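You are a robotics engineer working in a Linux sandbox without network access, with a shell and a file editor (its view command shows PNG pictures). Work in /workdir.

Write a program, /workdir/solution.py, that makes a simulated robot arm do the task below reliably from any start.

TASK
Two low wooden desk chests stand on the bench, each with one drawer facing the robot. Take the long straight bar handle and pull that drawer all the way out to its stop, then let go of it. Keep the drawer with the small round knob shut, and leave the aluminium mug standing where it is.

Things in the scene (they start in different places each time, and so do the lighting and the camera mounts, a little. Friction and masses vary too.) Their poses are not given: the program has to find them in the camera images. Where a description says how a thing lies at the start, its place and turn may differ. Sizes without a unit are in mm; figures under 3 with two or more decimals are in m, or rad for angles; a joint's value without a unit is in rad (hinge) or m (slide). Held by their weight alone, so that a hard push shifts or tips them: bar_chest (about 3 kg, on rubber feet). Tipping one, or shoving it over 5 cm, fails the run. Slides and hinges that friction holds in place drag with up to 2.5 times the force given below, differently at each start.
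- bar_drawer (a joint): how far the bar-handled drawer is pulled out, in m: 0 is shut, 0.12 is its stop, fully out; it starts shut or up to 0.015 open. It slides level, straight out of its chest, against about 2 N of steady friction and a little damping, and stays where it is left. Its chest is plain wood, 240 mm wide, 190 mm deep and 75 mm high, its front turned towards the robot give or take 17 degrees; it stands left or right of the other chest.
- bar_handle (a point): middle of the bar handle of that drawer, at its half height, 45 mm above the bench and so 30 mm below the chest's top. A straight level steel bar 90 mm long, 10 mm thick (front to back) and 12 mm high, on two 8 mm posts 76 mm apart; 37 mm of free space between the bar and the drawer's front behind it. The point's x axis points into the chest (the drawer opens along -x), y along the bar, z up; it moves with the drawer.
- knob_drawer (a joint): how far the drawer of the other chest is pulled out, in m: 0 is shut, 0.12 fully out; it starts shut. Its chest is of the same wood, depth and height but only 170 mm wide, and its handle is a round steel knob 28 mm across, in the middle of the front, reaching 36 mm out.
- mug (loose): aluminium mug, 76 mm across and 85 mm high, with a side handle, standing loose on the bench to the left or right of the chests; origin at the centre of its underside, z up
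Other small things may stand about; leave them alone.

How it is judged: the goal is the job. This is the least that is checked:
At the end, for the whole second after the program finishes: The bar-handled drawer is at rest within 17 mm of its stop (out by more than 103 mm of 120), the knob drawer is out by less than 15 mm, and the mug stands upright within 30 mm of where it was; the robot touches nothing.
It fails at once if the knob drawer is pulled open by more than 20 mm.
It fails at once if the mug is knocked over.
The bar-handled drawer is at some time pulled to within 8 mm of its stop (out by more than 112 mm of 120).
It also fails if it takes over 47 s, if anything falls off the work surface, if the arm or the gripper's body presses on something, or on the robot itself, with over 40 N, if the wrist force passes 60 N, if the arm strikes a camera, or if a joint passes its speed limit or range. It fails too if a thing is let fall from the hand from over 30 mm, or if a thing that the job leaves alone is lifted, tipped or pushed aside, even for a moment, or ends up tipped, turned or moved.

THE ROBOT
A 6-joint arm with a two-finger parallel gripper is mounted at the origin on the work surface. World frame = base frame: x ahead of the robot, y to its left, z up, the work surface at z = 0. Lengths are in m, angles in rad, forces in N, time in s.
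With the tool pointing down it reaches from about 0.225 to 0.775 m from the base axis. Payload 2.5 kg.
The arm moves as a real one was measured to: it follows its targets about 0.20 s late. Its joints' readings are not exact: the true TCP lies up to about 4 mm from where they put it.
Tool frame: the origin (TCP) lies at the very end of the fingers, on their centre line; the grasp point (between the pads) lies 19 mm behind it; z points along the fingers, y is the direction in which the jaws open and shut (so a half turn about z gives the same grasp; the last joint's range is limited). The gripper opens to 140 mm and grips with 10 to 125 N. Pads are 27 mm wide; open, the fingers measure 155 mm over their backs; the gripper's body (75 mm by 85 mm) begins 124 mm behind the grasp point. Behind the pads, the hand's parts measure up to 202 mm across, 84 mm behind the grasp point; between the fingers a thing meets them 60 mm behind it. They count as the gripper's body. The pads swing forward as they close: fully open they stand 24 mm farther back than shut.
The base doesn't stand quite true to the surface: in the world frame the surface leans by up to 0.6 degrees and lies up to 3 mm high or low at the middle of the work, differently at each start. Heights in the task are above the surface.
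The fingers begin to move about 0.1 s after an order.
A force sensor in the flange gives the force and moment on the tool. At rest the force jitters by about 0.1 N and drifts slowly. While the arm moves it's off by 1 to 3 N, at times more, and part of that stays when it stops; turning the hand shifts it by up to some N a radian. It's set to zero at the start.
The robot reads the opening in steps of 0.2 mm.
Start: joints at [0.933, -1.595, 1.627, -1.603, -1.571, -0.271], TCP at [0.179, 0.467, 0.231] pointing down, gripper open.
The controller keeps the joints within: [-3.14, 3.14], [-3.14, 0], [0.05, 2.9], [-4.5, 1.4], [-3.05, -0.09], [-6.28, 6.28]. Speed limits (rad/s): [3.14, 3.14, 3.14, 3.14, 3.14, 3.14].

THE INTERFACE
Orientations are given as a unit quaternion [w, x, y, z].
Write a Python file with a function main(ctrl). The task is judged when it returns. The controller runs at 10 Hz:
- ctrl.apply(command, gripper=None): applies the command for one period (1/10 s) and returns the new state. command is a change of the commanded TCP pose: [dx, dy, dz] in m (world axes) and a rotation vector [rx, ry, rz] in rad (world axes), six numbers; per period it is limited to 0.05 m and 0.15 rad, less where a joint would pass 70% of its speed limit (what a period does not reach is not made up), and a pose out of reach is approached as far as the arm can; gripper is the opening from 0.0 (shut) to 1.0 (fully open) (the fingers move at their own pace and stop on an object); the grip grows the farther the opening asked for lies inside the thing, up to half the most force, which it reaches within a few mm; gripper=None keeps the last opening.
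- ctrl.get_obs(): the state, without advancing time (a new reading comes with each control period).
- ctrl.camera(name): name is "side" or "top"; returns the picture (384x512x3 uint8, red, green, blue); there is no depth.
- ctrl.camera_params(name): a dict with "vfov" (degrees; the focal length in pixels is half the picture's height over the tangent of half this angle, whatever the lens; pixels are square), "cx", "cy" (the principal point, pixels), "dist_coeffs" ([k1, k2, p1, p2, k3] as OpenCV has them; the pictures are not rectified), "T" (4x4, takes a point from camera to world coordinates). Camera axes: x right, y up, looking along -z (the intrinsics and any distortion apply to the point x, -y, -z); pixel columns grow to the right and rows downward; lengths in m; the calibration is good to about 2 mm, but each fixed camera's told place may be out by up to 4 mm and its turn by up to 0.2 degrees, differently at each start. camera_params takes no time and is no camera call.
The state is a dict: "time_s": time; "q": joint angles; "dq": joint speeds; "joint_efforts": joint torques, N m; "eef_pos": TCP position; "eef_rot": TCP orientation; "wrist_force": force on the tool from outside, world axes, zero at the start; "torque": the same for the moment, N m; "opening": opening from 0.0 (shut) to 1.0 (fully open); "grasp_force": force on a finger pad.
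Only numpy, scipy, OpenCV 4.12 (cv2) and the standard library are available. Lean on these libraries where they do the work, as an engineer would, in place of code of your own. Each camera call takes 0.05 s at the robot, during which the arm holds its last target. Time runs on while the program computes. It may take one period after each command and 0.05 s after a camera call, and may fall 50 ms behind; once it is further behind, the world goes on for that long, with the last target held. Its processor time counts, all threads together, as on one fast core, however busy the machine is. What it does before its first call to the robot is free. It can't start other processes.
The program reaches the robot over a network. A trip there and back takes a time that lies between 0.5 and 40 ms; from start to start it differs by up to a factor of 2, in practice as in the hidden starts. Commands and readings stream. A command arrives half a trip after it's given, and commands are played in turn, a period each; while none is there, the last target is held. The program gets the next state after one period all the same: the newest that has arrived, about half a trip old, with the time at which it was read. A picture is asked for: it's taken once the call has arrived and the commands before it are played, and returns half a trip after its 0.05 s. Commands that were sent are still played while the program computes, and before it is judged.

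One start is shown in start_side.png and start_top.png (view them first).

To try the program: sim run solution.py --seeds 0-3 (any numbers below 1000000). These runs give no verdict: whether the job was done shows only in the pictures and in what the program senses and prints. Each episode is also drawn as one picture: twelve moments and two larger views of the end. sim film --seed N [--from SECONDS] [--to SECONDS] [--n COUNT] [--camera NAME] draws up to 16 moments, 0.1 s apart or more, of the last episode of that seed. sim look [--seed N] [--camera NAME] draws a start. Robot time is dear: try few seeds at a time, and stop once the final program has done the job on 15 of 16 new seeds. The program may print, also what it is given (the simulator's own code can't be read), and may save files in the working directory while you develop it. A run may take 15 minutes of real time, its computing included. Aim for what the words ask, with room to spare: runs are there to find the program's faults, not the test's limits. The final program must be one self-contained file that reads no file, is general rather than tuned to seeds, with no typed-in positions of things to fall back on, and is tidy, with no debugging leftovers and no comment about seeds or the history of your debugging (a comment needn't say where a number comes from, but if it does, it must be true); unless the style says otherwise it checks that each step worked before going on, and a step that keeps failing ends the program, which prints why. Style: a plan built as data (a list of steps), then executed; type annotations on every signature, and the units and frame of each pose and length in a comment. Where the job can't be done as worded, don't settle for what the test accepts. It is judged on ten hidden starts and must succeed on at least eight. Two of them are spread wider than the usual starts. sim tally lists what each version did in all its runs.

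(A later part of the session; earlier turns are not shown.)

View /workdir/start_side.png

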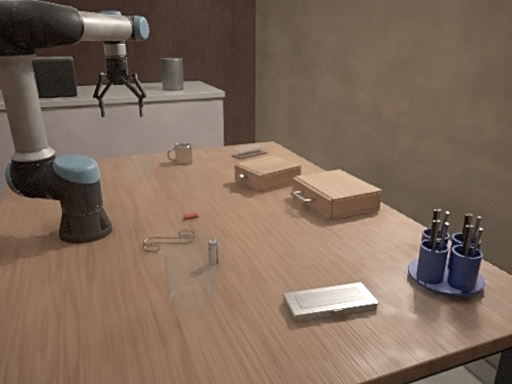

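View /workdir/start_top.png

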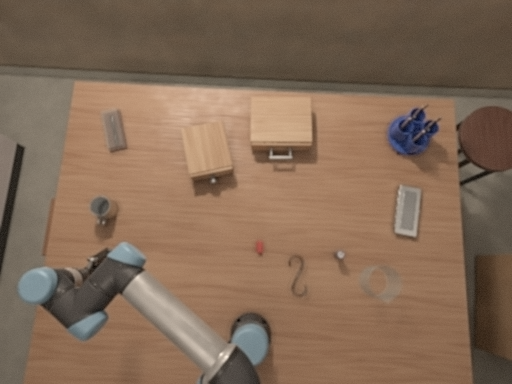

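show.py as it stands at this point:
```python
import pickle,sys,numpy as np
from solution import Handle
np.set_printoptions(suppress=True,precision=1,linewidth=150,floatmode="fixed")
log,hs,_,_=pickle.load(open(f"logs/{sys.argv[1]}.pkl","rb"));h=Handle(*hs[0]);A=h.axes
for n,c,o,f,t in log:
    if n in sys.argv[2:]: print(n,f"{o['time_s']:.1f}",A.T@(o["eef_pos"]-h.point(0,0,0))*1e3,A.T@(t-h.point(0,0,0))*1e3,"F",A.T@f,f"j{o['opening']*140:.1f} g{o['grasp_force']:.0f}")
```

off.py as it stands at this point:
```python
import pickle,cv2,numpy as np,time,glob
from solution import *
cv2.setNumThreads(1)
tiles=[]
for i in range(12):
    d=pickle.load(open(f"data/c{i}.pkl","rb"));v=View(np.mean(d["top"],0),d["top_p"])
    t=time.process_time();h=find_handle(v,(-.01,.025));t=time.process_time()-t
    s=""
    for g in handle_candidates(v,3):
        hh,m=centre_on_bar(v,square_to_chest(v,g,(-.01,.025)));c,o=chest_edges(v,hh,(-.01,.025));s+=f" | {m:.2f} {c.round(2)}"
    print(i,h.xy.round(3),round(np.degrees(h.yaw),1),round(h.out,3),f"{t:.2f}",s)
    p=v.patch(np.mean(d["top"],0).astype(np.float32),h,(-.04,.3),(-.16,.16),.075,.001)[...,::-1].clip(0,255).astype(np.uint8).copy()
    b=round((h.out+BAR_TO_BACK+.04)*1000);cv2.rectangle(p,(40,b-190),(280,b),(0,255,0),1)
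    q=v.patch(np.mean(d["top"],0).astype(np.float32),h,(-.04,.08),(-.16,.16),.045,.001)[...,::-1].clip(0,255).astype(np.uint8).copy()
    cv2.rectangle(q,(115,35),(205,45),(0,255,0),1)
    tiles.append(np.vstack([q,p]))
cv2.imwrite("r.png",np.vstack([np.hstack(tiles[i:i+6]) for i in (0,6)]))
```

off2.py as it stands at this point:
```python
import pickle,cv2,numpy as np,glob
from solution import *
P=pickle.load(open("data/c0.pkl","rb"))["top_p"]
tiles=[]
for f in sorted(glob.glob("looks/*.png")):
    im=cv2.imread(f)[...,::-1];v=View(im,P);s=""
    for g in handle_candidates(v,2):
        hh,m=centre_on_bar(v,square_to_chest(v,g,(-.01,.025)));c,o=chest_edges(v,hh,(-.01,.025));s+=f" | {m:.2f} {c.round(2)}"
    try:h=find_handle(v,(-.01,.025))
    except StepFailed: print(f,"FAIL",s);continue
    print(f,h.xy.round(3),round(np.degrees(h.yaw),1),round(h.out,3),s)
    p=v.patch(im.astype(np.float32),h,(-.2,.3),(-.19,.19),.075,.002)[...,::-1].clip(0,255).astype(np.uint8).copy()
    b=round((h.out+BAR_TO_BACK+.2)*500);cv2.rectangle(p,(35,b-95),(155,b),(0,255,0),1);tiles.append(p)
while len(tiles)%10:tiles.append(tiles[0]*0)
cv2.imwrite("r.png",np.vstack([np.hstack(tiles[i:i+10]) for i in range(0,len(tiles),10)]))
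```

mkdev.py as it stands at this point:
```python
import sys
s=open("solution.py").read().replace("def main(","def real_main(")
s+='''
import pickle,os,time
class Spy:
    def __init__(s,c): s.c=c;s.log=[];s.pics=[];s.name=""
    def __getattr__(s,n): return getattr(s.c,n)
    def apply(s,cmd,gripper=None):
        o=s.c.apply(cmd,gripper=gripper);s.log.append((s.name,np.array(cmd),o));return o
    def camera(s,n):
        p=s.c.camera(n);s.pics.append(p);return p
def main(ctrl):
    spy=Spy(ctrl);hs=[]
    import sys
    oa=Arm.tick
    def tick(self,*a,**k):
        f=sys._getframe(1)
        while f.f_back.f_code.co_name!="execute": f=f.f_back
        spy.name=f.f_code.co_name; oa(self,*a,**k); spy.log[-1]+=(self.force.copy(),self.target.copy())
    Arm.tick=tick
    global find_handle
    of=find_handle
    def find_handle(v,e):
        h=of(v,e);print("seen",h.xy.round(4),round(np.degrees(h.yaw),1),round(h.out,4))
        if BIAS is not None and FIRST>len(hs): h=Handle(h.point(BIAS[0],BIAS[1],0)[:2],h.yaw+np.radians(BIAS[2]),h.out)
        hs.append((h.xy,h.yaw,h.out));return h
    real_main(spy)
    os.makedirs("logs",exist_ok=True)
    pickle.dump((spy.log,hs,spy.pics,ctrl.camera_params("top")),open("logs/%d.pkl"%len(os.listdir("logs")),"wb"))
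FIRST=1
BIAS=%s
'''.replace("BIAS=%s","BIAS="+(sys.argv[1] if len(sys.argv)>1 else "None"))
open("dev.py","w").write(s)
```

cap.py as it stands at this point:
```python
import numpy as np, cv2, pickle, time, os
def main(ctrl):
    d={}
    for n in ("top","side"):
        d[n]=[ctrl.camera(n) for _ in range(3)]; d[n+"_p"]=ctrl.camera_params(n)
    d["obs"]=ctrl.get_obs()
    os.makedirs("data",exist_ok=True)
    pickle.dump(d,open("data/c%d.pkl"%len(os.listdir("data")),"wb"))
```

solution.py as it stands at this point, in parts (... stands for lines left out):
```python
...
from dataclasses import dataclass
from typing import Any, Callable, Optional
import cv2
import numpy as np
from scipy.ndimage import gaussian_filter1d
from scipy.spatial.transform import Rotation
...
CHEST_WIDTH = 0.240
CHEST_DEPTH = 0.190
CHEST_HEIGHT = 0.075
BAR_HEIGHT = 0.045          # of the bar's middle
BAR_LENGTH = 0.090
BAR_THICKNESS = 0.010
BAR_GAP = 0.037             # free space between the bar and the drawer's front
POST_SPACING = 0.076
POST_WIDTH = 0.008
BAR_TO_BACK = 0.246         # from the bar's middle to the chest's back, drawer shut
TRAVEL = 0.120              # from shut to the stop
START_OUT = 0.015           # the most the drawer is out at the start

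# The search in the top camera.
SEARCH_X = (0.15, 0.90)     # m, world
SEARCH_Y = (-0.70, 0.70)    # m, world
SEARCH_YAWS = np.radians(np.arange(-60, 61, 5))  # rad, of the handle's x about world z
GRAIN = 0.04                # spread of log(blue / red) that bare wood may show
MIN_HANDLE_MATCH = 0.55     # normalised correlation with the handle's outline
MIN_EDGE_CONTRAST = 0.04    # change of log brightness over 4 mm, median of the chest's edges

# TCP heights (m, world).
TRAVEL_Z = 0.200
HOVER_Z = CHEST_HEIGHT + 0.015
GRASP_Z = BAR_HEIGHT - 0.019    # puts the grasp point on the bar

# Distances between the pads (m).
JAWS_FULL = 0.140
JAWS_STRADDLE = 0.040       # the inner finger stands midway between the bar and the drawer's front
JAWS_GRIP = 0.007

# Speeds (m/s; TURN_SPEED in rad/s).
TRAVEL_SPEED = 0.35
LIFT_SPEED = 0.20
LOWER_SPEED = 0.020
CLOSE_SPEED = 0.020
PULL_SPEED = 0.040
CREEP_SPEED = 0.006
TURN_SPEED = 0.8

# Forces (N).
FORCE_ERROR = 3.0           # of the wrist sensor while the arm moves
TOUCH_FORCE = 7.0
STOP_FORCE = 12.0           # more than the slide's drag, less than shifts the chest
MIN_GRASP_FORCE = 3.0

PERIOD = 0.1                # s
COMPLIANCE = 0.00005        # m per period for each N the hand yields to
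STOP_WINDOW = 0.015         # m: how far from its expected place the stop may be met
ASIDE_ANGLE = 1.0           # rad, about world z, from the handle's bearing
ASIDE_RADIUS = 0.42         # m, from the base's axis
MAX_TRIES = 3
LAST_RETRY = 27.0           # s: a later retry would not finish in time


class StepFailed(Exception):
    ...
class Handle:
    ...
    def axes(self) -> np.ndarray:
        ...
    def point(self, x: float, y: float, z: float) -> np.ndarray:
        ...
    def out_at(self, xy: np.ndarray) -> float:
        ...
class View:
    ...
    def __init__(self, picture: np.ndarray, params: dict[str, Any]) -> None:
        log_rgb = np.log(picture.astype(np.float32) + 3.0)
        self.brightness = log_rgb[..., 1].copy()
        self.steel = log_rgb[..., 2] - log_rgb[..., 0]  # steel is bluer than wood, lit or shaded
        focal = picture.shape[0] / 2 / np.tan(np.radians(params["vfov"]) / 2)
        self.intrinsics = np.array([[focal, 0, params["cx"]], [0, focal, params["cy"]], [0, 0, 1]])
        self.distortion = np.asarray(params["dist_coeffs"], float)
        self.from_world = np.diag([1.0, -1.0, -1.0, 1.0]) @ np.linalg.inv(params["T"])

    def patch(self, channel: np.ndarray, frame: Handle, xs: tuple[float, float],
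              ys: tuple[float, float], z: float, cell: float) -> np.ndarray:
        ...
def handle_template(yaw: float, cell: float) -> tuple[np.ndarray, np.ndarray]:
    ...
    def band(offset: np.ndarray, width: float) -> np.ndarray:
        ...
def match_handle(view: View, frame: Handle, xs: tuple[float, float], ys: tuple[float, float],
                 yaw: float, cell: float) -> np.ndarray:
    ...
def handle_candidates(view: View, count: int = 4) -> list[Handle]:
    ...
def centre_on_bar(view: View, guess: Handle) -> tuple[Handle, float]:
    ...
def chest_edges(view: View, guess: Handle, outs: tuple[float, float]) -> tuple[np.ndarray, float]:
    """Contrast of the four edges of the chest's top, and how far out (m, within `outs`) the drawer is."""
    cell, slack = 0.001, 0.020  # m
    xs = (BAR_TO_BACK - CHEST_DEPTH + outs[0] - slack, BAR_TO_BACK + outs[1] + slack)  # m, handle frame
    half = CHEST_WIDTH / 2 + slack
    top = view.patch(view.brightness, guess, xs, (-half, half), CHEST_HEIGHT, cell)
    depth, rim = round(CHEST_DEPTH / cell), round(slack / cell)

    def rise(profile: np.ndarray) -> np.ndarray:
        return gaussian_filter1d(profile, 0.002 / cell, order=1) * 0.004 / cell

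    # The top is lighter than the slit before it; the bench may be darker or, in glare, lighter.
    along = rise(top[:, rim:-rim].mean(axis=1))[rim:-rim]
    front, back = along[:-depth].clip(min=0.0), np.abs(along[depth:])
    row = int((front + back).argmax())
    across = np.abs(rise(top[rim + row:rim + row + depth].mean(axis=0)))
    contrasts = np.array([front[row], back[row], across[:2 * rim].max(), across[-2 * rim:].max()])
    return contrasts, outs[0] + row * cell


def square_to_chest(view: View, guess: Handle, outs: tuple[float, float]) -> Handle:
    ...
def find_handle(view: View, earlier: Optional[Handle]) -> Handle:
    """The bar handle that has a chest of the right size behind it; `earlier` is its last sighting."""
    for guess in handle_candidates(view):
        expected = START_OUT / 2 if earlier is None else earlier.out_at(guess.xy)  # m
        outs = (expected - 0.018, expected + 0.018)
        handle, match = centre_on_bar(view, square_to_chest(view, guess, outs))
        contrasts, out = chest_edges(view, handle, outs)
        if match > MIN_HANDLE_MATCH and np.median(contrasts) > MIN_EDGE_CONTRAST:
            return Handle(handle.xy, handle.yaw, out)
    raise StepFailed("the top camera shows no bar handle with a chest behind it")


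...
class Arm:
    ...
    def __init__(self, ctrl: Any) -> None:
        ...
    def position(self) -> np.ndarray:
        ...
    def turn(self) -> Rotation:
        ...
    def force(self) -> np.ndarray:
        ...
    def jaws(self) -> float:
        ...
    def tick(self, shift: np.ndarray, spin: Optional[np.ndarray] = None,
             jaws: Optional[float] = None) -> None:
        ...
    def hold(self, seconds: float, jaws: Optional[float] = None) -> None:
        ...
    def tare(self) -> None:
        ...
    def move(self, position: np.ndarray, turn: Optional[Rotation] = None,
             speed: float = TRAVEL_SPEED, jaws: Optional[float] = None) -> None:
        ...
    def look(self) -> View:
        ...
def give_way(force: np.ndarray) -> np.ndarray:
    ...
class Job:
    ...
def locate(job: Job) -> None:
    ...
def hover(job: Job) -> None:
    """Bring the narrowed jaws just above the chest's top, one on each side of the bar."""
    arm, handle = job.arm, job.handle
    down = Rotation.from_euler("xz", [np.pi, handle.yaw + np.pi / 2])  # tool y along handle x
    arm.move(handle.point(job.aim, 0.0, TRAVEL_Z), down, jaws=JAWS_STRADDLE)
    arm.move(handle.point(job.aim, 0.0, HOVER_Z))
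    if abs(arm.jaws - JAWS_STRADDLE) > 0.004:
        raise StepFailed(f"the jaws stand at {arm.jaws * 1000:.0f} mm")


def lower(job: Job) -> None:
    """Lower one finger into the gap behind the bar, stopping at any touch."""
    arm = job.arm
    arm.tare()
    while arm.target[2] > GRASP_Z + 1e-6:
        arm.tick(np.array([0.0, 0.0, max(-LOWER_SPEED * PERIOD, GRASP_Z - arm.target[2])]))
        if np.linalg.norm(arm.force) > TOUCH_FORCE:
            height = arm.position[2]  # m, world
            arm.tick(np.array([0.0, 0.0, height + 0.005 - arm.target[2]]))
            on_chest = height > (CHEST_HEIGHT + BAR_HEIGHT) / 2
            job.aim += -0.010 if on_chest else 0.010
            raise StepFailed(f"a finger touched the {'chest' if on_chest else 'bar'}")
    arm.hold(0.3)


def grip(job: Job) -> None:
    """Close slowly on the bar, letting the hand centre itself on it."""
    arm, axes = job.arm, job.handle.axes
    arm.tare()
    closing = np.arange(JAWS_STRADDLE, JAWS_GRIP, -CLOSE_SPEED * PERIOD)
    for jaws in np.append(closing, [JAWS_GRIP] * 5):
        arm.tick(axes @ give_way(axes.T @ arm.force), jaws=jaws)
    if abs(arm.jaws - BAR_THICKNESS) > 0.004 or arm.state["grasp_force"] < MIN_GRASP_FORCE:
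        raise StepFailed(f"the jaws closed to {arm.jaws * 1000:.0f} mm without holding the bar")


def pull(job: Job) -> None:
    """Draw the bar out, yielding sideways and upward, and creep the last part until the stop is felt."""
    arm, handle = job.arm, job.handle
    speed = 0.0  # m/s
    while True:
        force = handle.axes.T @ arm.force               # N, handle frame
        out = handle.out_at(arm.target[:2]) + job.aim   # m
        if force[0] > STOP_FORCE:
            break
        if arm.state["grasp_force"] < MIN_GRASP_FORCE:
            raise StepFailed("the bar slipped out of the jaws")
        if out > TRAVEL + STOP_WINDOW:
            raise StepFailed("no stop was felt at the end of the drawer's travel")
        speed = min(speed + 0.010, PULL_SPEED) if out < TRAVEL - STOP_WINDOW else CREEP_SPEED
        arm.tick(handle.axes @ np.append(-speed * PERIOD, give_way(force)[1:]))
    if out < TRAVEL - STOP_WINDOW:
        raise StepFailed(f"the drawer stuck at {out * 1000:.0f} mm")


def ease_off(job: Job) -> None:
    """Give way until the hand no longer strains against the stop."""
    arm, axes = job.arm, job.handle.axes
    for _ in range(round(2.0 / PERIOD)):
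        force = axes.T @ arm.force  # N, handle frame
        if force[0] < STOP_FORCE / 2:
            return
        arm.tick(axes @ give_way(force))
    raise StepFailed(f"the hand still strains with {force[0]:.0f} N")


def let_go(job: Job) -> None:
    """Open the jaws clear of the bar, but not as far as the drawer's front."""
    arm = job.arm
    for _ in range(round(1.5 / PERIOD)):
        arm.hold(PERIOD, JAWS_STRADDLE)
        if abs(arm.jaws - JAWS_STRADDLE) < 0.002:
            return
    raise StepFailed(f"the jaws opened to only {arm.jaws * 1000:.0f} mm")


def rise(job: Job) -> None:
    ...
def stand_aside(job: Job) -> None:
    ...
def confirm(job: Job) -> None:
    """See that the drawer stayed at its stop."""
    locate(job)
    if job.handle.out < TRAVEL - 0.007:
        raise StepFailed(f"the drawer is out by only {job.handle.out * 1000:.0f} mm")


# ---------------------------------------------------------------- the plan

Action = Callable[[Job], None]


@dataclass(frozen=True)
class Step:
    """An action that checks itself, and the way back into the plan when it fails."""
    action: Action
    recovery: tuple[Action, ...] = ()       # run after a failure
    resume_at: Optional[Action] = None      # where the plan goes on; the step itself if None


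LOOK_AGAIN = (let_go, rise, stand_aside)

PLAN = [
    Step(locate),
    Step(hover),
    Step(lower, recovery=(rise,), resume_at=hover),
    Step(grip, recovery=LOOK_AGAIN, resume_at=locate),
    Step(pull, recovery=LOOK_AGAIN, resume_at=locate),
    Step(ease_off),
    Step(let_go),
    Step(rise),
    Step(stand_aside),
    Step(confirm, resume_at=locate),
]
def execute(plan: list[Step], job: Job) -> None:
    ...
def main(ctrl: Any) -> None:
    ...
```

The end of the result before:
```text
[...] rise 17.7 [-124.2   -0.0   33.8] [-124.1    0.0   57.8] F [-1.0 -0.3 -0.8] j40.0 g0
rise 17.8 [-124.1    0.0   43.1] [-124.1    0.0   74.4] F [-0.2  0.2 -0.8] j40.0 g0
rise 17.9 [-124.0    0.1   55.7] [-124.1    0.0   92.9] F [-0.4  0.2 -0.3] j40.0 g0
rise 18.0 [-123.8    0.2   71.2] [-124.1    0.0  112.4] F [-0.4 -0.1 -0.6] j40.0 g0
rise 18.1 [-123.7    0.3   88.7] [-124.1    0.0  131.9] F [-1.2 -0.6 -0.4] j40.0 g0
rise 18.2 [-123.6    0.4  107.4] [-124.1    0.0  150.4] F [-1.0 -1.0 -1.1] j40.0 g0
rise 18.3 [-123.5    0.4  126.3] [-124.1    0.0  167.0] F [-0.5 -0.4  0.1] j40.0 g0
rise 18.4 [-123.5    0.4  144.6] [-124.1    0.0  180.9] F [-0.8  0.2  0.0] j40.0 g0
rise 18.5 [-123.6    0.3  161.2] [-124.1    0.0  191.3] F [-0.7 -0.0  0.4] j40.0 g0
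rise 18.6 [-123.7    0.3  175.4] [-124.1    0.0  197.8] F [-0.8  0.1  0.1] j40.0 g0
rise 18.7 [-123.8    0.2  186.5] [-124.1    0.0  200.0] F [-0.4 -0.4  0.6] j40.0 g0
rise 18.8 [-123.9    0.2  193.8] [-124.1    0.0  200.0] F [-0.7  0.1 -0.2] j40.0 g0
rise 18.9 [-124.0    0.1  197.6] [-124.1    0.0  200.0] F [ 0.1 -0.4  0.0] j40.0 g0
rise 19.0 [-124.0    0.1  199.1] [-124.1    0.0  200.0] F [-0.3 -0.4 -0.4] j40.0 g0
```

```bash
cd /workdir; python3 - <<'E'
s=open("solution.py").read()
a=s.index("def grip(");b=s.index("def let_go")
s=s[:a]+'''def grip(job: Job) -> None:
    """Close slowly on the bar while drawing back, so that a shut drawer is not pressed into its chest."""
    arm, handle = job.arm, job.handle
    arm.tare()
    closing = np.arange(JAWS_STRADDLE, JAWS_GRIP, -CLOSE_SPEED * PERIOD)
    draw = np.clip(TRAVEL - STOP_WINDOW - handle.out, 0.0, GRIP_DRAW)  # m, along handle -x
    for index, jaws in enumerate(np.append(closing, [JAWS_GRIP] * 4)):
        shift = give_way(handle.axes.T @ arm.force)  # m, handle frame
        if index < len(closing):
            shift[0] -= draw / len(closing)
        arm.tick(handle.axes @ shift, jaws=jaws)
    if abs(arm.jaws - BAR_THICKNESS) > 0.004 or arm.state["grasp_force"] < MIN_GRASP_FORCE:
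        raise StepFailed(f"the jaws closed to {arm.jaws * 1000:.0f} mm without holding the bar")


def pull(job: Job) -> None:
    """Draw the bar out, yielding sideways and upward, and creep the last part until the stop is felt."""
    arm, handle = job.arm, job.handle
    speed = 0.0                 # m/s
    drags = [MAX_DRAG] * 10     # N: the latest readings of the slide's drag
    while True:
        force = handle.axes.T @ arm.force               # N, handle frame
        out = handle.out_at(arm.target[:2]) + job.aim   # m
        near_stop = out > TRAVEL - STOP_WINDOW
        if force[0] > JAM_FORCE or (near_stop and force[0] > np.median(drags) + STOP_RISE):
            break
        if arm.state["grasp_force"] < MIN_GRASP_FORCE:
            raise StepFailed("the bar slipped out of the jaws")
        if out > TRAVEL + STOP_WINDOW:
            raise StepFailed("no stop was felt at the end of the drawer's travel")
        drags = drags[1:] + [force[0]]
        speed = CREEP_SPEED if near_stop else min(speed + 0.010, PULL_SPEED)
        arm.tick(handle.axes @ np.append(-speed * PERIOD, give_way(force)[1:]))
    arm.tick(arm.position - arm.target)  # cancel the motion that the lagging arm has yet to make
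    arm.hold(0.3)
    if not near_stop:
        raise StepFailed(f"the drawer stuck at {out * 1000:.0f} mm")


'''+s[b:]
s=s.replace("    Step(ease_off),\n","")
s=s.replace("STOP_FORCE = 12.0           # more than the slide's drag, less than shifts the chest\n","""MAX_DRAG = 5.0              # of the slide
STOP_RISE = 3.0             # above the measured drag; small, because the chest itself slides easily
JAM_FORCE = 12.0
""")
s=s.replace("CREEP_SPEED = 0.006","CREEP_SPEED = 0.005")
s=s.replace("STOP_WINDOW = 0.015 ","GRIP_DRAW = 0.010           # m: how far the hand draws back while it closes\nSTOP_WINDOW = 0.017 ")
open("solution.py","w").write(s)
E
cat > summ.py <<'E'
import pickle,sys,numpy as np
from solution import Handle
for i in range(int(sys.argv[1]),int(sys.argv[2])+1):
    log,hs,_,_=pickle.load(open(f"logs/{i}.pkl","rb"));h=Handle(*hs[0]);A=h.axes;e=Handle(*hs[-1])
    F=lambda n:np.array([A.T@l[3] for l in log if l[0]==n])
    P=np.array([h.out_at(l[2]["eef_pos"][:2]) for l in log if l[0]=="pull"])*1e3
    p=F("pull");cre=p[:-7][P[:-7]>103,0]
    print(i,f"low {np.linalg.norm(F('lower')[3:],axis=1).max():.1f} grip x {F('grip')[3:,0].min():.1f}..{F('grip')[3:,0].max():.1f} drag {np.median(p[:,0]):.1f} creep {cre.min():.1f}..{cre.max():.1f} stop {p[:,0].max():.1f} lat {abs(p[:,1]).max():.1f} z {abs(p[:,2]).max():.1f} stop_at {P[-5]:.1f} over {P.max()-P[-5]:.1f} back {P.max()-P[-1]:.1f} out {e.out*1e3:.1f} dyaw {np.degrees(e.yaw-h.yaw):.1f} side {(e.xy-h.xy)@A[:2,1]*1e3:.1f}")
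E
python3 mkdev.py; sim run dev.py --seeds 1,3,4 || sim run dev.py --seeds 1-3; python3 summ.py 1 3; python3 show.py 2 grip; python3 show.py 2 pull | tail -12
```

```text
seed 1: ran (23.81 s, 0.43 s of it while the program computed)
  peaks (forces smoothed over 0.04 s; joint_speed as a share of its limit): {'wrist_N': 9.32, 'joint_speed': 0.36}
  printed:
    seen [ 0.6167 -0.2105] 26.3 0.0015
    seen [ 0.513 -0.262] 26.4 0.1152
    Done: the camera sees the drawer out by 115 mm
seed 3: ran (22.27 s, 0.53 s of it while the program computed)
  peaks (forces smoothed over 0.04 s; joint_speed as a share of its limit): {'wrist_N': 11.17, 'joint_speed': 0.38}
  printed:
    seen [ 0.433 -0.171] -1.7 0.0105
    seen [ 0.327 -0.167] -1.9 0.1156
    Done: the camera sees the drawer out by 116 mm
seed 4: ran (21.56 s, 0.52 s of it while the program computed)
  peaks (forces smoothed over 0.04 s; joint_speed as a share of its limit): {'wrist_N': 9.96, 'joint_speed': 0.28}
  printed:
    seen [0.5562 0.2409] -6.4 0.0085
    seen [0.4499 0.253 ] -6.6 0.1165
    Done: the camera sees the drawer out by 117 mm
seed 1 drawn, picture: /workdir/pics/film_16_1.png
seed 3 drawn, picture: /workdir/pics/film_16_3.png
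seed 4 drawn, picture: /workdir/pics/film_16_4.png
3 run
1 low 0.9 grip x -0.1..3.8 drag 3.8 creep 3.3..4.0 stop 10.2 lat 1.8 z 6.5 stop_at 115.9 over 0.4 back 0.2 out 115.6 dyaw -0.1 side 0.9
2 low 0.8 grip x -0.2..4.2 drag 3.9 creep 3.6..4.0 stop 9.7 lat 3.5 z 2.9 stop_at 113.1 over 0.1 back 0.2 out 116.5 dyaw -0.1 side 0.1
3 low 0.7 grip x -0.1..3.1 drag 3.1 creep 2.5..3.1 stop 9.8 lat 3.3 z 4.1 stop_at 117.1 over 0.1 back 0.3 out 115.2 dyaw 0.1 side -0.2
grip 7.8 [ 0.0 -0.0 26.2] [ 0.0  0.0 26.0] F [ 0.2  0.0 -0.2] j40.0 g0
grip 7.9 [ 0.0  0.0 26.1] [ 0.0  0.0 26.0] F [ 0.4  0.1 -0.4] j40.0 g0
grip 8.0 [ 0.0  0.0 26.0] [ 0.0  0.0 26.0] F [ 0.1 -0.1 -0.3] j40.0 g0
grip 8.1 [ 0.0 -0.0 26.0] [-0.6  0.0 26.0] F [-0.0 -0.1  0.1] j40.0 g0
grip 8.2 [-0.2  0.0 26.0] [-1.2  0.0 26.0] F [ 0.2 -0.0 -0.1] j40.0 g0
grip 8.3 [-0.6  0.0 26.0] [-1.8  0.0 26.0] F [0.0 0.3 0.2] j38.0 g0
grip 8.4 [-1.0 -0.0 26.0] [-2.4  0.0 26.0] F [-0.1  0.2  0.0] j36.0 g0
grip 8.5 [-1.6  0.0 26.0] [-2.9  0.0 26.0] F [-0.2  0.0  0.0] j34.0 g0
grip 8.6 [-2.2  0.0 26.0] [-3.5  0.0 26.0] F [ 0.1 -0.3 -0.2] j32.0 g0
grip 8.7 [-2.8 -0.0 26.0] [-4.1  0.0 26.0] F [ 0.2 -0.1 -0.1] j30.0 g0
grip 8.8 [-3.4  0.0 26.0] [-4.7  0.0 26.0] F [ 0.3 -0.2  0.1] j28.1 g0
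grip 8.9 [-4.0  0.0 26.0] [-5.3  0.0 26.0] F [ 0.2 -0.2  0.2] j26.1 g0
grip 9.0 [-4.5  0.0 26.0] [-5.9  0.0 26.0] F [ 0.3 -0.5 -0.0] j24.1 g0
grip 9.1 [-4.8 -0.0 26.1] [-6.5  0.0 26.0] F [ 4.2  0.2 -2.2] j22.1 g2
grip 9.2 [-5.3 -0.0 26.1] [-7.0  0.0 26.0] F [ 3.4  0.3 -1.0] j20.1 g2
grip 9.3 [-5.8  0.0 26.2] [-7.6  0.0 26.0] F [ 3.5 -0.1 -0.9] j18.1 g2
grip 9.4 [-6.4 -0.0 26.2] [-8.1  0.0 26.0] F [ 3.4 -0.1 -0.7] j16.1 g2
grip 9.5 [-6.9 -0.0 26.2] [-8.7  0.0 26.0] F [ 3.5 -0.3 -0.4] j14.1 g2
grip 9.6 [-7.4 -0.1 26.2] [-9.3  0.0 26.0] F [ 3.5 -0.4 -0.4] j12.1 g2
grip 9.7 [-8.0 -0.0 26.2] [-9.8  0.0 26.0] F [ 3.5 -0.3 -0.2] j10.1 g2
grip 9.8 [-8.5 -0.0 26.3] [-9.8  0.0 26.0] F [ 4.0 -0.7  0.3] j9.0 g27
grip 9.9 [-8.9 -0.0 26.4] [-9.8  0.0 26.0] F [ 3.6 -0.9  0.6] j8.6 g40
grip 10.0 [-9.1 -0.0 26.3] [-9.7  0.0 26.0] F [ 3.7 -0.9  0.8] j8.6 g40
grip 10.1 [-9.1 -0.1 26.3] [-9.7  0.0 26.0] F [ 4.1 -0.5  0.8] j8.6 g40
pull 13.9 [-101.3   -0.3   26.3] [-103.2   -0.1   26.0] F [ 4.0 -2.7  2.0] j8.6 g40
pull 14.0 [-101.8   -0.4   26.3] [-103.7   -0.1   26.0] F [ 4.0 -2.7  2.2] j8.6 g40
pull 14.1 [-102.3   -0.3   26.4] [-104.2   -0.1   26.0] F [ 3.9 -2.9  2.1] j8.6 g40
pull 14.2 [-102.8   -0.4   26.3] [-104.7   -0.1   26.0] F [ 3.8 -3.4  2.2] j8.6 g40
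pull 14.3 [-103.3   -0.4   26.4] [-105.2   -0.1   26.0] F [ 3.9 -3.0  1.8] j8.6 g40
pull 14.4 [-103.8   -0.4   26.3] [-105.7   -0.1   26.0] F [ 4.1 -3.0  1.8] j8.6 g40
pull 14.5 [-104.3   -0.4   26.4] [-106.2   -0.1   26.0] F [ 3.8 -2.9  2.2] j8.6 g40
pull 14.6 [-104.6   -0.4   26.4] [-106.7   -0.1   26.0] F [ 7.4 -2.5 -0.5] j8.6 g40
pull 14.7 [-104.8   -0.3   26.5] [-104.6   -0.4   26.4] F [ 9.7 -0.6 -2.9] j8.6 g40
pull 14.8 [-104.8   -0.4   26.5] [-104.6   -0.4   26.4] F [ 7.6 -0.5 -2.5] j8.6 g40
pull 14.9 [-104.7   -0.4   26.5] [-104.6   -0.4   26.4] F [ 3.3 -0.3 -0.6] j8.6 g40
pull 15.0 [-104.6   -0.4   26.5] [-104.6   -0.4   26.4] F [ 1.4 -0.5  0.2] j8.6 g40
```

```bash
cd /workdir; cat > prof.py <<'E'
import pickle,sys,numpy as np,cv2
from solution import *
tiles=[]
for i in range(int(sys.argv[1]),int(sys.argv[2])+1):
    log,hs,pics,P=pickle.load(open(f"logs/{i}.pkl","rb"));s=""
    for k,ps in ((0,pics[:3]),(-1,pics[-3:])):
        h=Handle(*hs[k]);im=np.mean(ps,0);v=View(im,P)
        t=v.patch(v.brightness,h,(0,.42),(-.1,.1),.075,.0005).mean(1);g=gaussian_filter1d(t,4,order=1)
        b=int((h.out+BAR_TO_BACK)*2000);f=b-380
        s+=f" | out {h.out*1e3:.1f} back {(b-20+np.abs(g[b-20:b+20]).argmax())/2-246:.1f} front {(f-20+g[f-20:f+20].argmax())/2-56:.1f}"
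    print(i,s)
    p=v.patch(im.astype(np.float32),h,(-.04,.42),(-.16,.16),.075,.001)[...,::-1].clip(0,255).astype(np.uint8).copy()
    b=round((.12+BAR_TO_BACK+.04)*1000)
    for r in (b,b-190): cv2.line(p,(0,r),(60,r),(0,255,0),1)
    tiles.append(p)
cv2.imwrite("r.png",np.hstack(tiles))
E
python3 prof.py 0 3
```

View /workdir/r.png

View /workdir/pics/film_16_3.png

```text
0  | out 2.5 back 3.0 front 2.0 | out 119.9 back 121.5 front 116.0
1  | out 10.5 back 13.0 front 9.5 | out 115.6 back 118.5 front 114.5
2  | out 8.5 back 11.0 front 7.0 | out 116.5 back 118.0 front 114.0
3  | out 1.5 back 2.0 front 2.0 | out 115.2 back 117.5 front 114.0
```

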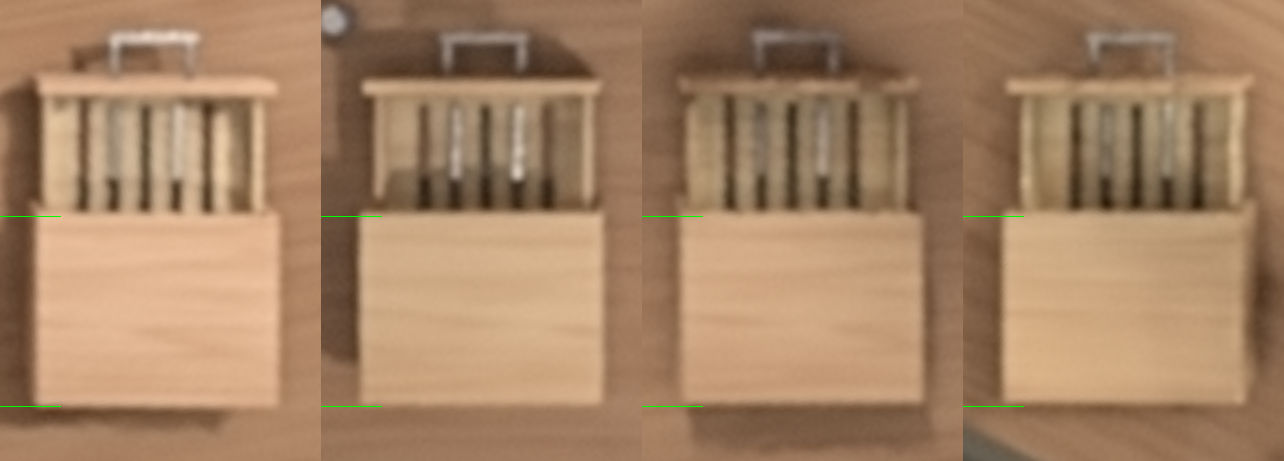

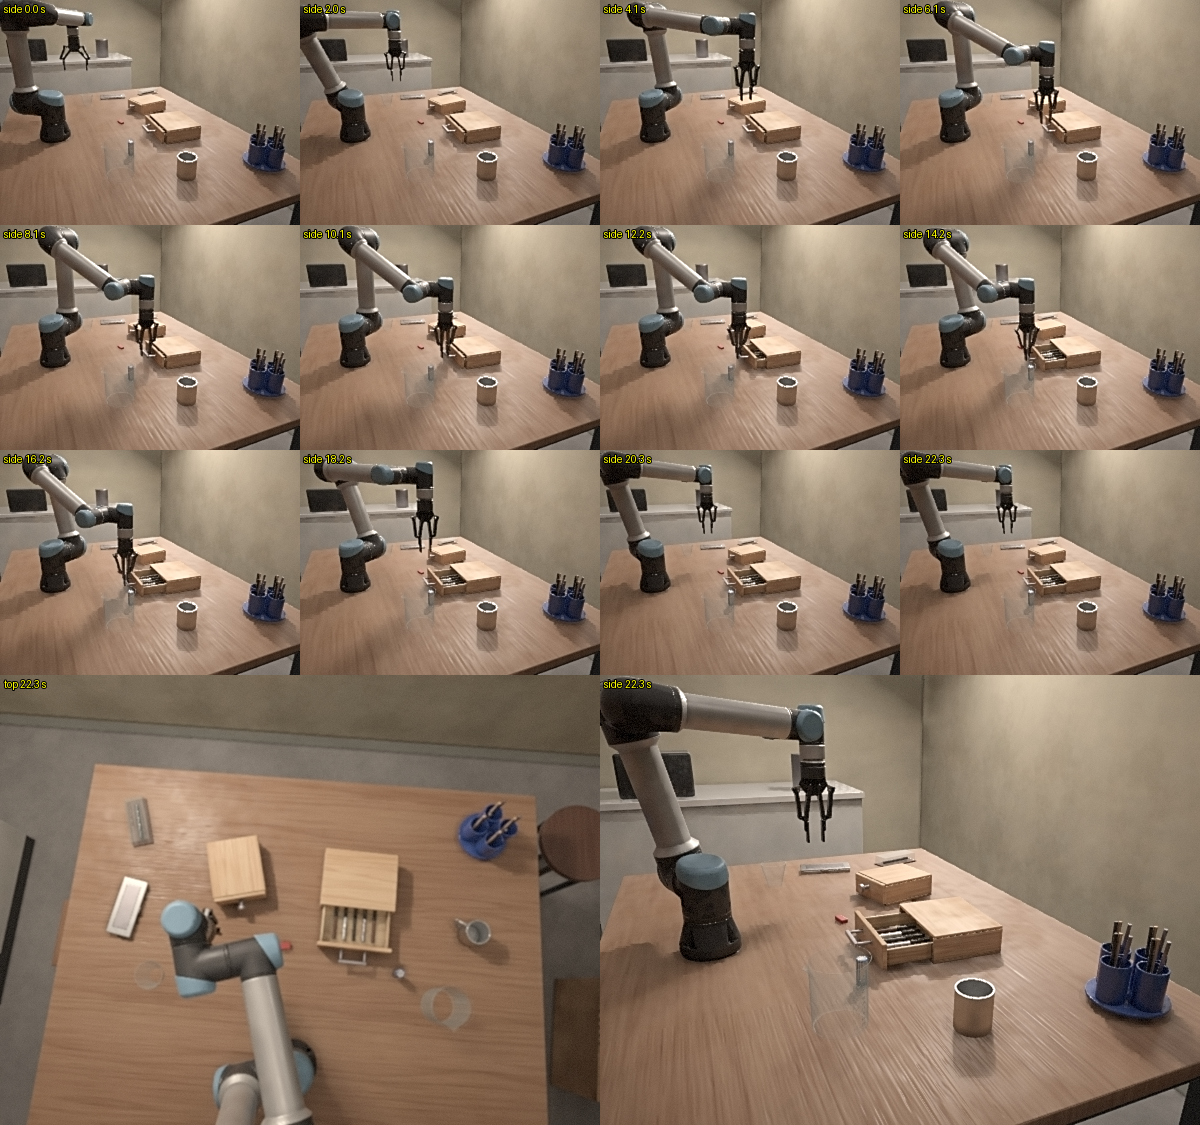

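```bash
cd /workdir; python3 - <<'E'
s=open("solution.py").read()
s=s.replace("self.brightness = log_rgb[..., 1].copy()","self.brightness = picture[..., 1].astype(np.float32)")
s=s.replace("""CHEST_HEIGHT, cell)
""","""CHEST_HEIGHT, cell)
    top /= top.mean() + 1.0
""").replace("change of log brightness over 4 mm","relative change of brightness over 4 mm").replace("BAR_TO_BACK = 0.246","BAR_TO_BACK = 0.244")
open("solution.py","w").write(s)
t=s.replace("def main(","def real_main(")+'''
def main(ctrl):
    job=Job(Arm(ctrl));a=job.arm
    for f in (locate,hover,lower,grip,pull): f(job)
    p=a.position;ax=job.handle.axes
    while True:
        f=ax.T@a.force;d=(a.target-p)@ax[:,0]
        if f[0]<-8 or d>.13:break
        a.tick(ax@np.append(.003 if d<.105 else .0004,give_way(f)[1:]))
    print("travel from felt stop to shut, mm:",(a.position-p)@ax[:,0]*1e3,f)
'''
open("touch.py","w").write(t)
E
sim run touch.py --seeds 1
cat > re.txt <<'E'
import pickle,numpy as np,sys
from solution import *
for i in range(int(sys.argv[1]),int(sys.argv[2])+1):
    log,hs,pics,P=pickle.load(open(f"logs/{i}.pkl","rb"))
    a=find_handle(View(np.mean(pics[:3],0),P),None);v=View(np.mean(pics[-3:],0),P);b=find_handle(v,a)
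    print(i,round(a.out*1e3,1),round(b.out*1e3,1),round(a.out_at(b.xy)*1e3,1),round(centre_on_bar(v,b)[1],2),np.degrees([a.yaw,b.yaw]).round(1))
E
python3 re.txt 0 3; python3 off.py | cut -c1-70; python3 off2.py | awk '/FAIL/{n++}END{print n+0,"fails of",NR}'
```

```text
seed 1: ran (26.47 s, 0.23 s of it while the program computed)
  peaks (forces smoothed over 0.04 s; joint_speed as a share of its limit): {'wrist_N': 15.36, 'joint_speed': 0.36}
  printed:
    travel from felt stop to shut, mm: 120.48607246673932 [-8.35054225  3.92074968  2.7085747 ]
seed 1 drawn, picture: /workdir/pics/film_17_1.png
1 run
0 4.5 120.9 124.9 0.81 [-9.4 -9.4]
1 13.5 118.6 119.6 0.83 [-1.7 -1.9]
2 11.5 118.5 118.5 0.78 [-6.4 -6.3]
3 3.5 118.2 119.2 0.79 [26.  26.4]
0 fails of 0
Traceback (most recent call last):
  File "/workdir/off.py", line 7, in <module>
    t=time.process_time();h=find_handle(v,(-.01,.025));t=time.process_time()-t
                            ~~~~~~~~~~~^^^^^^^^^^^^^^^
  File "/workdir/solution.py", line 221, in find_handle
    expected = START_OUT / 2 if earlier is None else earlier.out_at(guess.xy)  # m
                                                     ^^^^^^^^^^^^^^
AttributeError: 'tuple' object has no attribute 'out_at'
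Traceback (most recent call last):
  File "/workdir/off2.py", line 9, in <module>
    try:h=find_handle(v,(-.01,.025))
          ~~~~~~~~~~~^^^^^^^^^^^^^^^
  File "/workdir/solution.py", line 221, in find_handle
    expected = START_OUT / 2 if earlier is None else earlier.out_at(guess.xy)  # m
                                                     ^^^^^^^^^^^^^^
AttributeError: 'tuple' object has no attribute 'out_at'
```

```bash
cd /workdir; sed -i 's/find_handle(v,(-.01,.025))/find_handle(v,None)/' off.py off2.py; python3 off.py | cut -c1-70; python3 off2.py > o2.txt; grep -c FAIL o2.txt; sed 's/[][]/ /g' o2.txt | awk '{print $5}' | sort -n | sed -n '1p;$p'
python3 mkdev.py "(0.017,0.008,0)"; sim run dev.py --seeds 5; python3 mkdev.py "(-0.019,-0.008,3)"; sim run dev.py --seeds 6;  python3 summ.py 4 5
```

```text
0 [0.526 0.278] -9.7 0.005 0.42  | 0.78 [0.08 0.22 0.24 0.14] | 0.46 [
1 [ 0.617 -0.211] 26.0 0.004 0.42  | 0.81 [0.16 0.2  0.26 0.11] | 0.47
2 [0.554 0.23 ] -9.1 0.008 0.40  | 0.82 [0.26 0.14 0.24 0.16] | 0.42 [
3 [ 0.637 -0.214] -25.0 0.003 0.49  | 0.72 [0.16 0.24 0.3  0.17] | 0.4
4 [ 0.433 -0.171] -1.7 0.014 0.46  | 0.81 [0.28 0.13 0.28 0.17] | 0.43
5 [0.556 0.241] -6.4 0.011 0.46  | 0.73 [0.27 0.21 0.15 0.18] | 0.41 [
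6 [0.585 0.246] -10.3 0.003 0.45  | 0.75 [0.09 0.23 0.17 0.17] | 0.45 
7 [ 0.568 -0.089] 4.4 0.004 0.31  | 0.81 [0.1  0.09 0.18 0.11] | 0.47 
8 [0.558 0.258] 10.3 0.003 0.44  | 0.74 [0.11 0.25 0.19 0.29] | 0.49 [
9 [ 0.605 -0.112] 0.6 0.01 0.28  | 0.77 [0.19 0.16 0.23 0.15] | 0.37 [
10 [0.58  0.259] -17.0 0.014 0.48  | 0.75 [0.25 0.26 0.26 0.16] | 0.44
11 [0.478 0.266] -24.7 0.004 0.45  | 0.82 [0.14 0.24 0.11 0.24] | 0.44
0
-0.01
0.014
seed 5: ran (22.39 s, 0.14 s of it while the program computed)
  peaks (forces smoothed over 0.04 s; joint_speed as a share of its limit): {'wrist_N': 23.35, 'joint_speed': 0.25}
  printed:
    seen [ 0.6373 -0.2135] -25.0 0.0025
    lower failed: a finger touched the bar
    lower failed: a finger touched the chest
    lower failed: a finger touched the bar
    Giving up: lower failed 3 times
seed 5 drawn, picture: /workdir/pics/film_18_5.png
1 run
seed 6: ran (26.78 s, 0.54 s of it while the program computed)
  peaks (forces smoothed over 0.04 s; joint_speed as a share of its limit): {'wrist_N': 27.22, 'joint_speed': 0.28}
  printed:
    seen [0.5852 0.246 ] -10.3 0.0025
    lower failed: a finger touched the bar
    seen [0.4672 0.2642] -10.0 0.1195
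    Done: the camera sees the drawer out by 119 mm
seed 6 drawn, picture: /workdir/pics/film_19_6.png
1 run
Traceback (most recent call last):
  File "/workdir/summ.py", line 7, in <module>
    p=F("pull");cre=p[:-7][P[:-7]>103,0]
                    ~~~~~~^^^^^^^^^^^^^^
IndexError: too many indices for array: array is 1-dimensional, but 2 were indexed
```

```bash
cd /workdir; python3 show.py 4 lower | awk '{a[NR]=$0} END{for(i=1;i<=NR;i++)print a[i]}' | grep -n "" | awk -F: '{print $2}' | python3 -c "
import sys,re
L=sys.stdin.read().splitlines()
for l in L:
    f=[float(x) for x in re.findall(r'-?\d+\.\d',l.split('F')[1])[:3]]
    if max(map(abs,f))>1.5: print(l)"; python3 show.py 4 rise | head -4; python3 summ.py 5 5; python3 show.py 5 lower | sed -n 18,30p; sort -k1,1 o2.txt | grep -E -- "-0.0(0[5-9]|1) +\|"
```

```text
lower 7.7 [-0.0 -0.0 56.2] [ 0.0  0.0 52.0] F [-1.6  0.2  0.9] j40.0 g0
lower 8.2 [-0.0 -0.0 46.2] [ 0.0  0.0 42.0] F [-1.8  0.2  1.7] j40.0 g1
lower 8.3 [-0.1  0.0 44.2] [ 0.0  0.0 40.0] F [-1.8  0.3  1.3] j40.0 g1
lower 8.4 [-0.1  0.0 42.3] [ 0.0  0.0 38.0] F [-1.6  0.3  1.6] j40.0 g1
lower 8.5 [ 0.5  0.0 41.0] [ 0.0  0.0 36.0] F [-2.8  0.7 13.6] j40.0 g5
lower 8.6 [ 1.4 -0.1 40.4] [ 0.0  0.0 46.0] F [-2.4  0.6 21.3] j40.0 g8
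lower 13.2 [10.7 -0.0 71.3] [10.0  0.0 66.0] F [-2.4  0.2 16.2] j40.0 g8
lower 13.3 [11.6 -0.0 71.0] [10.0  0.0 76.3] F [-2.0  0.3 24.1] j40.0 g12
lower 19.4 [ 0.1 -0.0 38.4] [ 0.0  0.0 34.0] F [-1.9  0.3  8.5] j40.0 g4
lower 19.5 [ 1.0  0.0 37.8] [ 0.0  0.0 43.4] F [-2.4  0.4 16.5] j40.0 g7
rise 8.7 [ 0.4 -0.0 41.3] [ 0.0  0.0 48.2] F [-0.2  0.6 -0.8] j40.0 g0
rise 8.8 [ 0.0 -0.0 44.4] [ 0.0  0.0 54.8] F [-0.1  0.6 -0.3] j40.0 g0
rise 8.9 [-0.0  0.0 48.9] [ 0.0  0.0 65.4] F [-0.0  0.2 -0.5] j40.0 g0
rise 9.0 [-0.0 -0.0 56.0] [ 0.0  0.0 79.3] F [-0.3  0.2 -0.5] j40.0 g0
lower 5.8 [-0.0  0.0 64.6] [ 0.0  0.0 60.0] F [-0.7 -0.4  0.4] j40.0 g0
lower 5.9 [-0.0 -0.0 62.5] [ 0.0  0.0 58.0] F [ 0.2 -0.4  0.0] j40.0 g0
lower 6.0 [-0.0  0.0 60.5] [ 0.0  0.0 56.0] F [-0.3  0.3  0.1] j40.0 g0
lower 6.1 [-0.0  0.0 58.6] [ 0.0  0.0 54.0] F [-0.2 -0.3  0.9] j40.0 g0
lower 6.2 [ 0.0 -0.0 56.5] [ 0.0  0.0 52.0] F [-0.5 -0.2  0.1] j40.0 g0
lower 6.3 [ 0.3  0.0 55.1] [ 0.0  0.0 50.0] F [-4.4 -2.5 17.1] j40.0 g8
lower 6.4 [ 1.4  0.0 54.6] [ 0.0  0.0 60.1] F [-4.6 -5.0 29.1] j40.0 g15
lower 9.7 [10.0  0.0 90.1] [10.0  0.0 90.0] F [-0.1 -0.1  0.4] j40.0 g0
lower 9.8 [ 9.9  0.0 90.1] [10.0  0.0 90.0] F [-0.1 -0.5  0.4] j40.0 g0
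lower 9.9 [10.0  0.0 90.0] [10.0  0.0 90.0] F [-0.2 -0.2  0.3] j40.0 g0
lower 10.0 [10.0  0.0 90.0] [10.0  0.0 88.0] F [0.1 0.2 0.1] j40.0 g0
lower 10.1 [10.0 -0.0 89.5] [10.0  0.0 86.0] F [-0.3  0.3  0.4] j40.0 g0
lower 10.2 [10.0 -0.0 88.1] [10.0  0.0 84.0] F [-0.1  0.1  0.4] j40.0 g0
looks/148.png [ 0.463 -0.239] 21.7 -0.01  | 0.76 [0.09 0.03 0.06 0.21] | 0.54 [0.16 0.01 0.01 0.01]
Traceback (most recent call last):
  File "/workdir/summ.py", line 8, in <module>
    print(i,f"low {np.linalg.norm(F('lower')[3:],axis=1).max():.1f} grip x {F('grip')[3:,0].min():.1f}..{F('grip')[3:,0].max():.1f} drag {np.median(p[:,0]):.1f} creep {cre.min():.1f}..{cre.max():.1f} stop {p[:,0].max():.1f} lat {abs(p[:,1]).max():.1f} z {abs(p[:,2]).max():.1f} stop_at {P[-5]:.1f} over {P.max()-P[-5]:.1f} back {P.max()-P[-1]:.1f} out {e.out*1e3:.1f} dyaw {np.degrees(e.yaw-h.yaw):.1f} side {(e.xy-h.xy)@A[:2,1]*1e3:.1f}")
                                                                                                                                                                        ~~~~~~~^^
ValueError: zero-size array to reduction operation minimum which has no identity
```

```bash
cd /workdir; python3 - <<'E'
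s=open("solution.py").read()
t=s.replace("def main(","def real_main(")+'''
def main(ctrl):
    job=Job(Arm(ctrl));a=job.arm
    for f in (locate,hover,lower): f(job)
    h=job.handle;ax=h.axes
    def probe(sg):
        a.tare()
        for _ in range(60):
            a.tick(ax@[sg*.0005,0,0])
            if abs(ax.T@a.force)[0]>1.2:break
        x=(a.position-h.point(0,0,0))@ax[:,0]*1e3
        a.move(h.point(0,0,a.target[2]),speed=.05);return round(x,1)
    print("in z26",probe(1))
    a.move(h.point(0,0,.032));print("in z32",probe(1))
    a.move(h.point(0,0,.046));print("in z46",probe(1))
    a.move(h.point(0,0,.026));print("out",probe(-1))
'''
open("touch.py","w").write(t)
E
sim run touch.py --seeds 5
```

```text
seed 5: ran (28.16 s, 0.31 s of it while the program computed)
  peaks (forces smoothed over 0.04 s; joint_speed as a share of its limit): {'wrist_N': 2.82, 'joint_speed': 0.25}
  printed:
    in z26 11.3
    in z32 11.9
    in z46 18.3
    out -10.8
seed 5 drawn, picture: /workdir/pics/film_20_5.png
1 run
```

```bash
cd /workdir; python3 - <<'E'
s=open("solution.py").read()
s=s.replace("JAWS_STRADDLE = 0.040       # the inner finger stands midway between the bar and the drawer's front","JAWS_STRADDLE = 0.033       # leaves the inner finger about 11 mm from both bar and drawer front")
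a=s.index("            on_chest =");b=s.index("    arm.hold(0.3)\n\n\ndef grip")
s=s[:a]+'''            # A touch at the height of the bar's top means the hand is too far out; at any other
            # height the finger has met the drawer's front. A second touch tries the other side.
            on_bar = BAR_HEIGHT + 0.002 < height < (BAR_HEIGHT + CHEST_HEIGHT) / 2
            job.aim = -job.aim if job.aim else (AIM_STEP if on_bar else -AIM_STEP)
            raise StepFailed(f"a finger touched something at a height of {height * 1000:.0f} mm")
'''+s[b:]
s=s.replace("GRIP_DRAW = 0.010 ","AIM_STEP = 0.010            # m: how far the hand moves over after a blocked descent\nGRIP_DRAW = 0.010 ")
s=s.replace("Handle(handle.xy, handle.yaw, out)","Handle(handle.xy, handle.yaw, max(out, 0.0))")
s=s.replace("JAWS_STRADDLE) > 0.004","JAWS_STRADDLE) > 0.003")
open("solution.py","w").write(s)
E
python3 mkdev.py "(0.017,0.008,0)"; sim run dev.py --seeds 5; python3 mkdev.py "(-0.045,0,0)"; sim run dev.py --seeds 7
```

```text
seed 5: ran (34.48 s, 0.4 s of it while the program computed)
  peaks (forces smoothed over 0.04 s; joint_speed as a share of its limit): {'wrist_N': 25.71, 'joint_speed': 0.25}
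  printed:
    seen [ 0.6373 -0.2135] -25.0 0.0025
    lower failed: a finger touched something at a height of 51 mm
    lower failed: a finger touched something at a height of 72 mm
    seen [ 0.5328 -0.1646] -25.0 0.1179
    Done: the camera sees the drawer out by 118 mm
seed 5 drawn, picture: /workdir/pics/film_21_5.png
1 run
seed 7: ran (37.58 s, 0.97 s of it while the program computed)
  peaks (forces smoothed over 0.04 s; joint_speed as a share of its limit): {'wrist_N': 11.05, 'joint_speed': 0.34}
  printed:
    seen [ 0.5681 -0.0889] 4.4 0.0035
    grip failed: the jaws closed to 7 mm without holding the bar
    seen [ 0.5681 -0.0889] 5.3 0.0
    seen [ 0.4499 -0.099 ] 4.7 0.1186
    Done: the camera sees the drawer out by 119 mm
seed 7 drawn, picture: /workdir/pics/film_22_7.png
1 run
```

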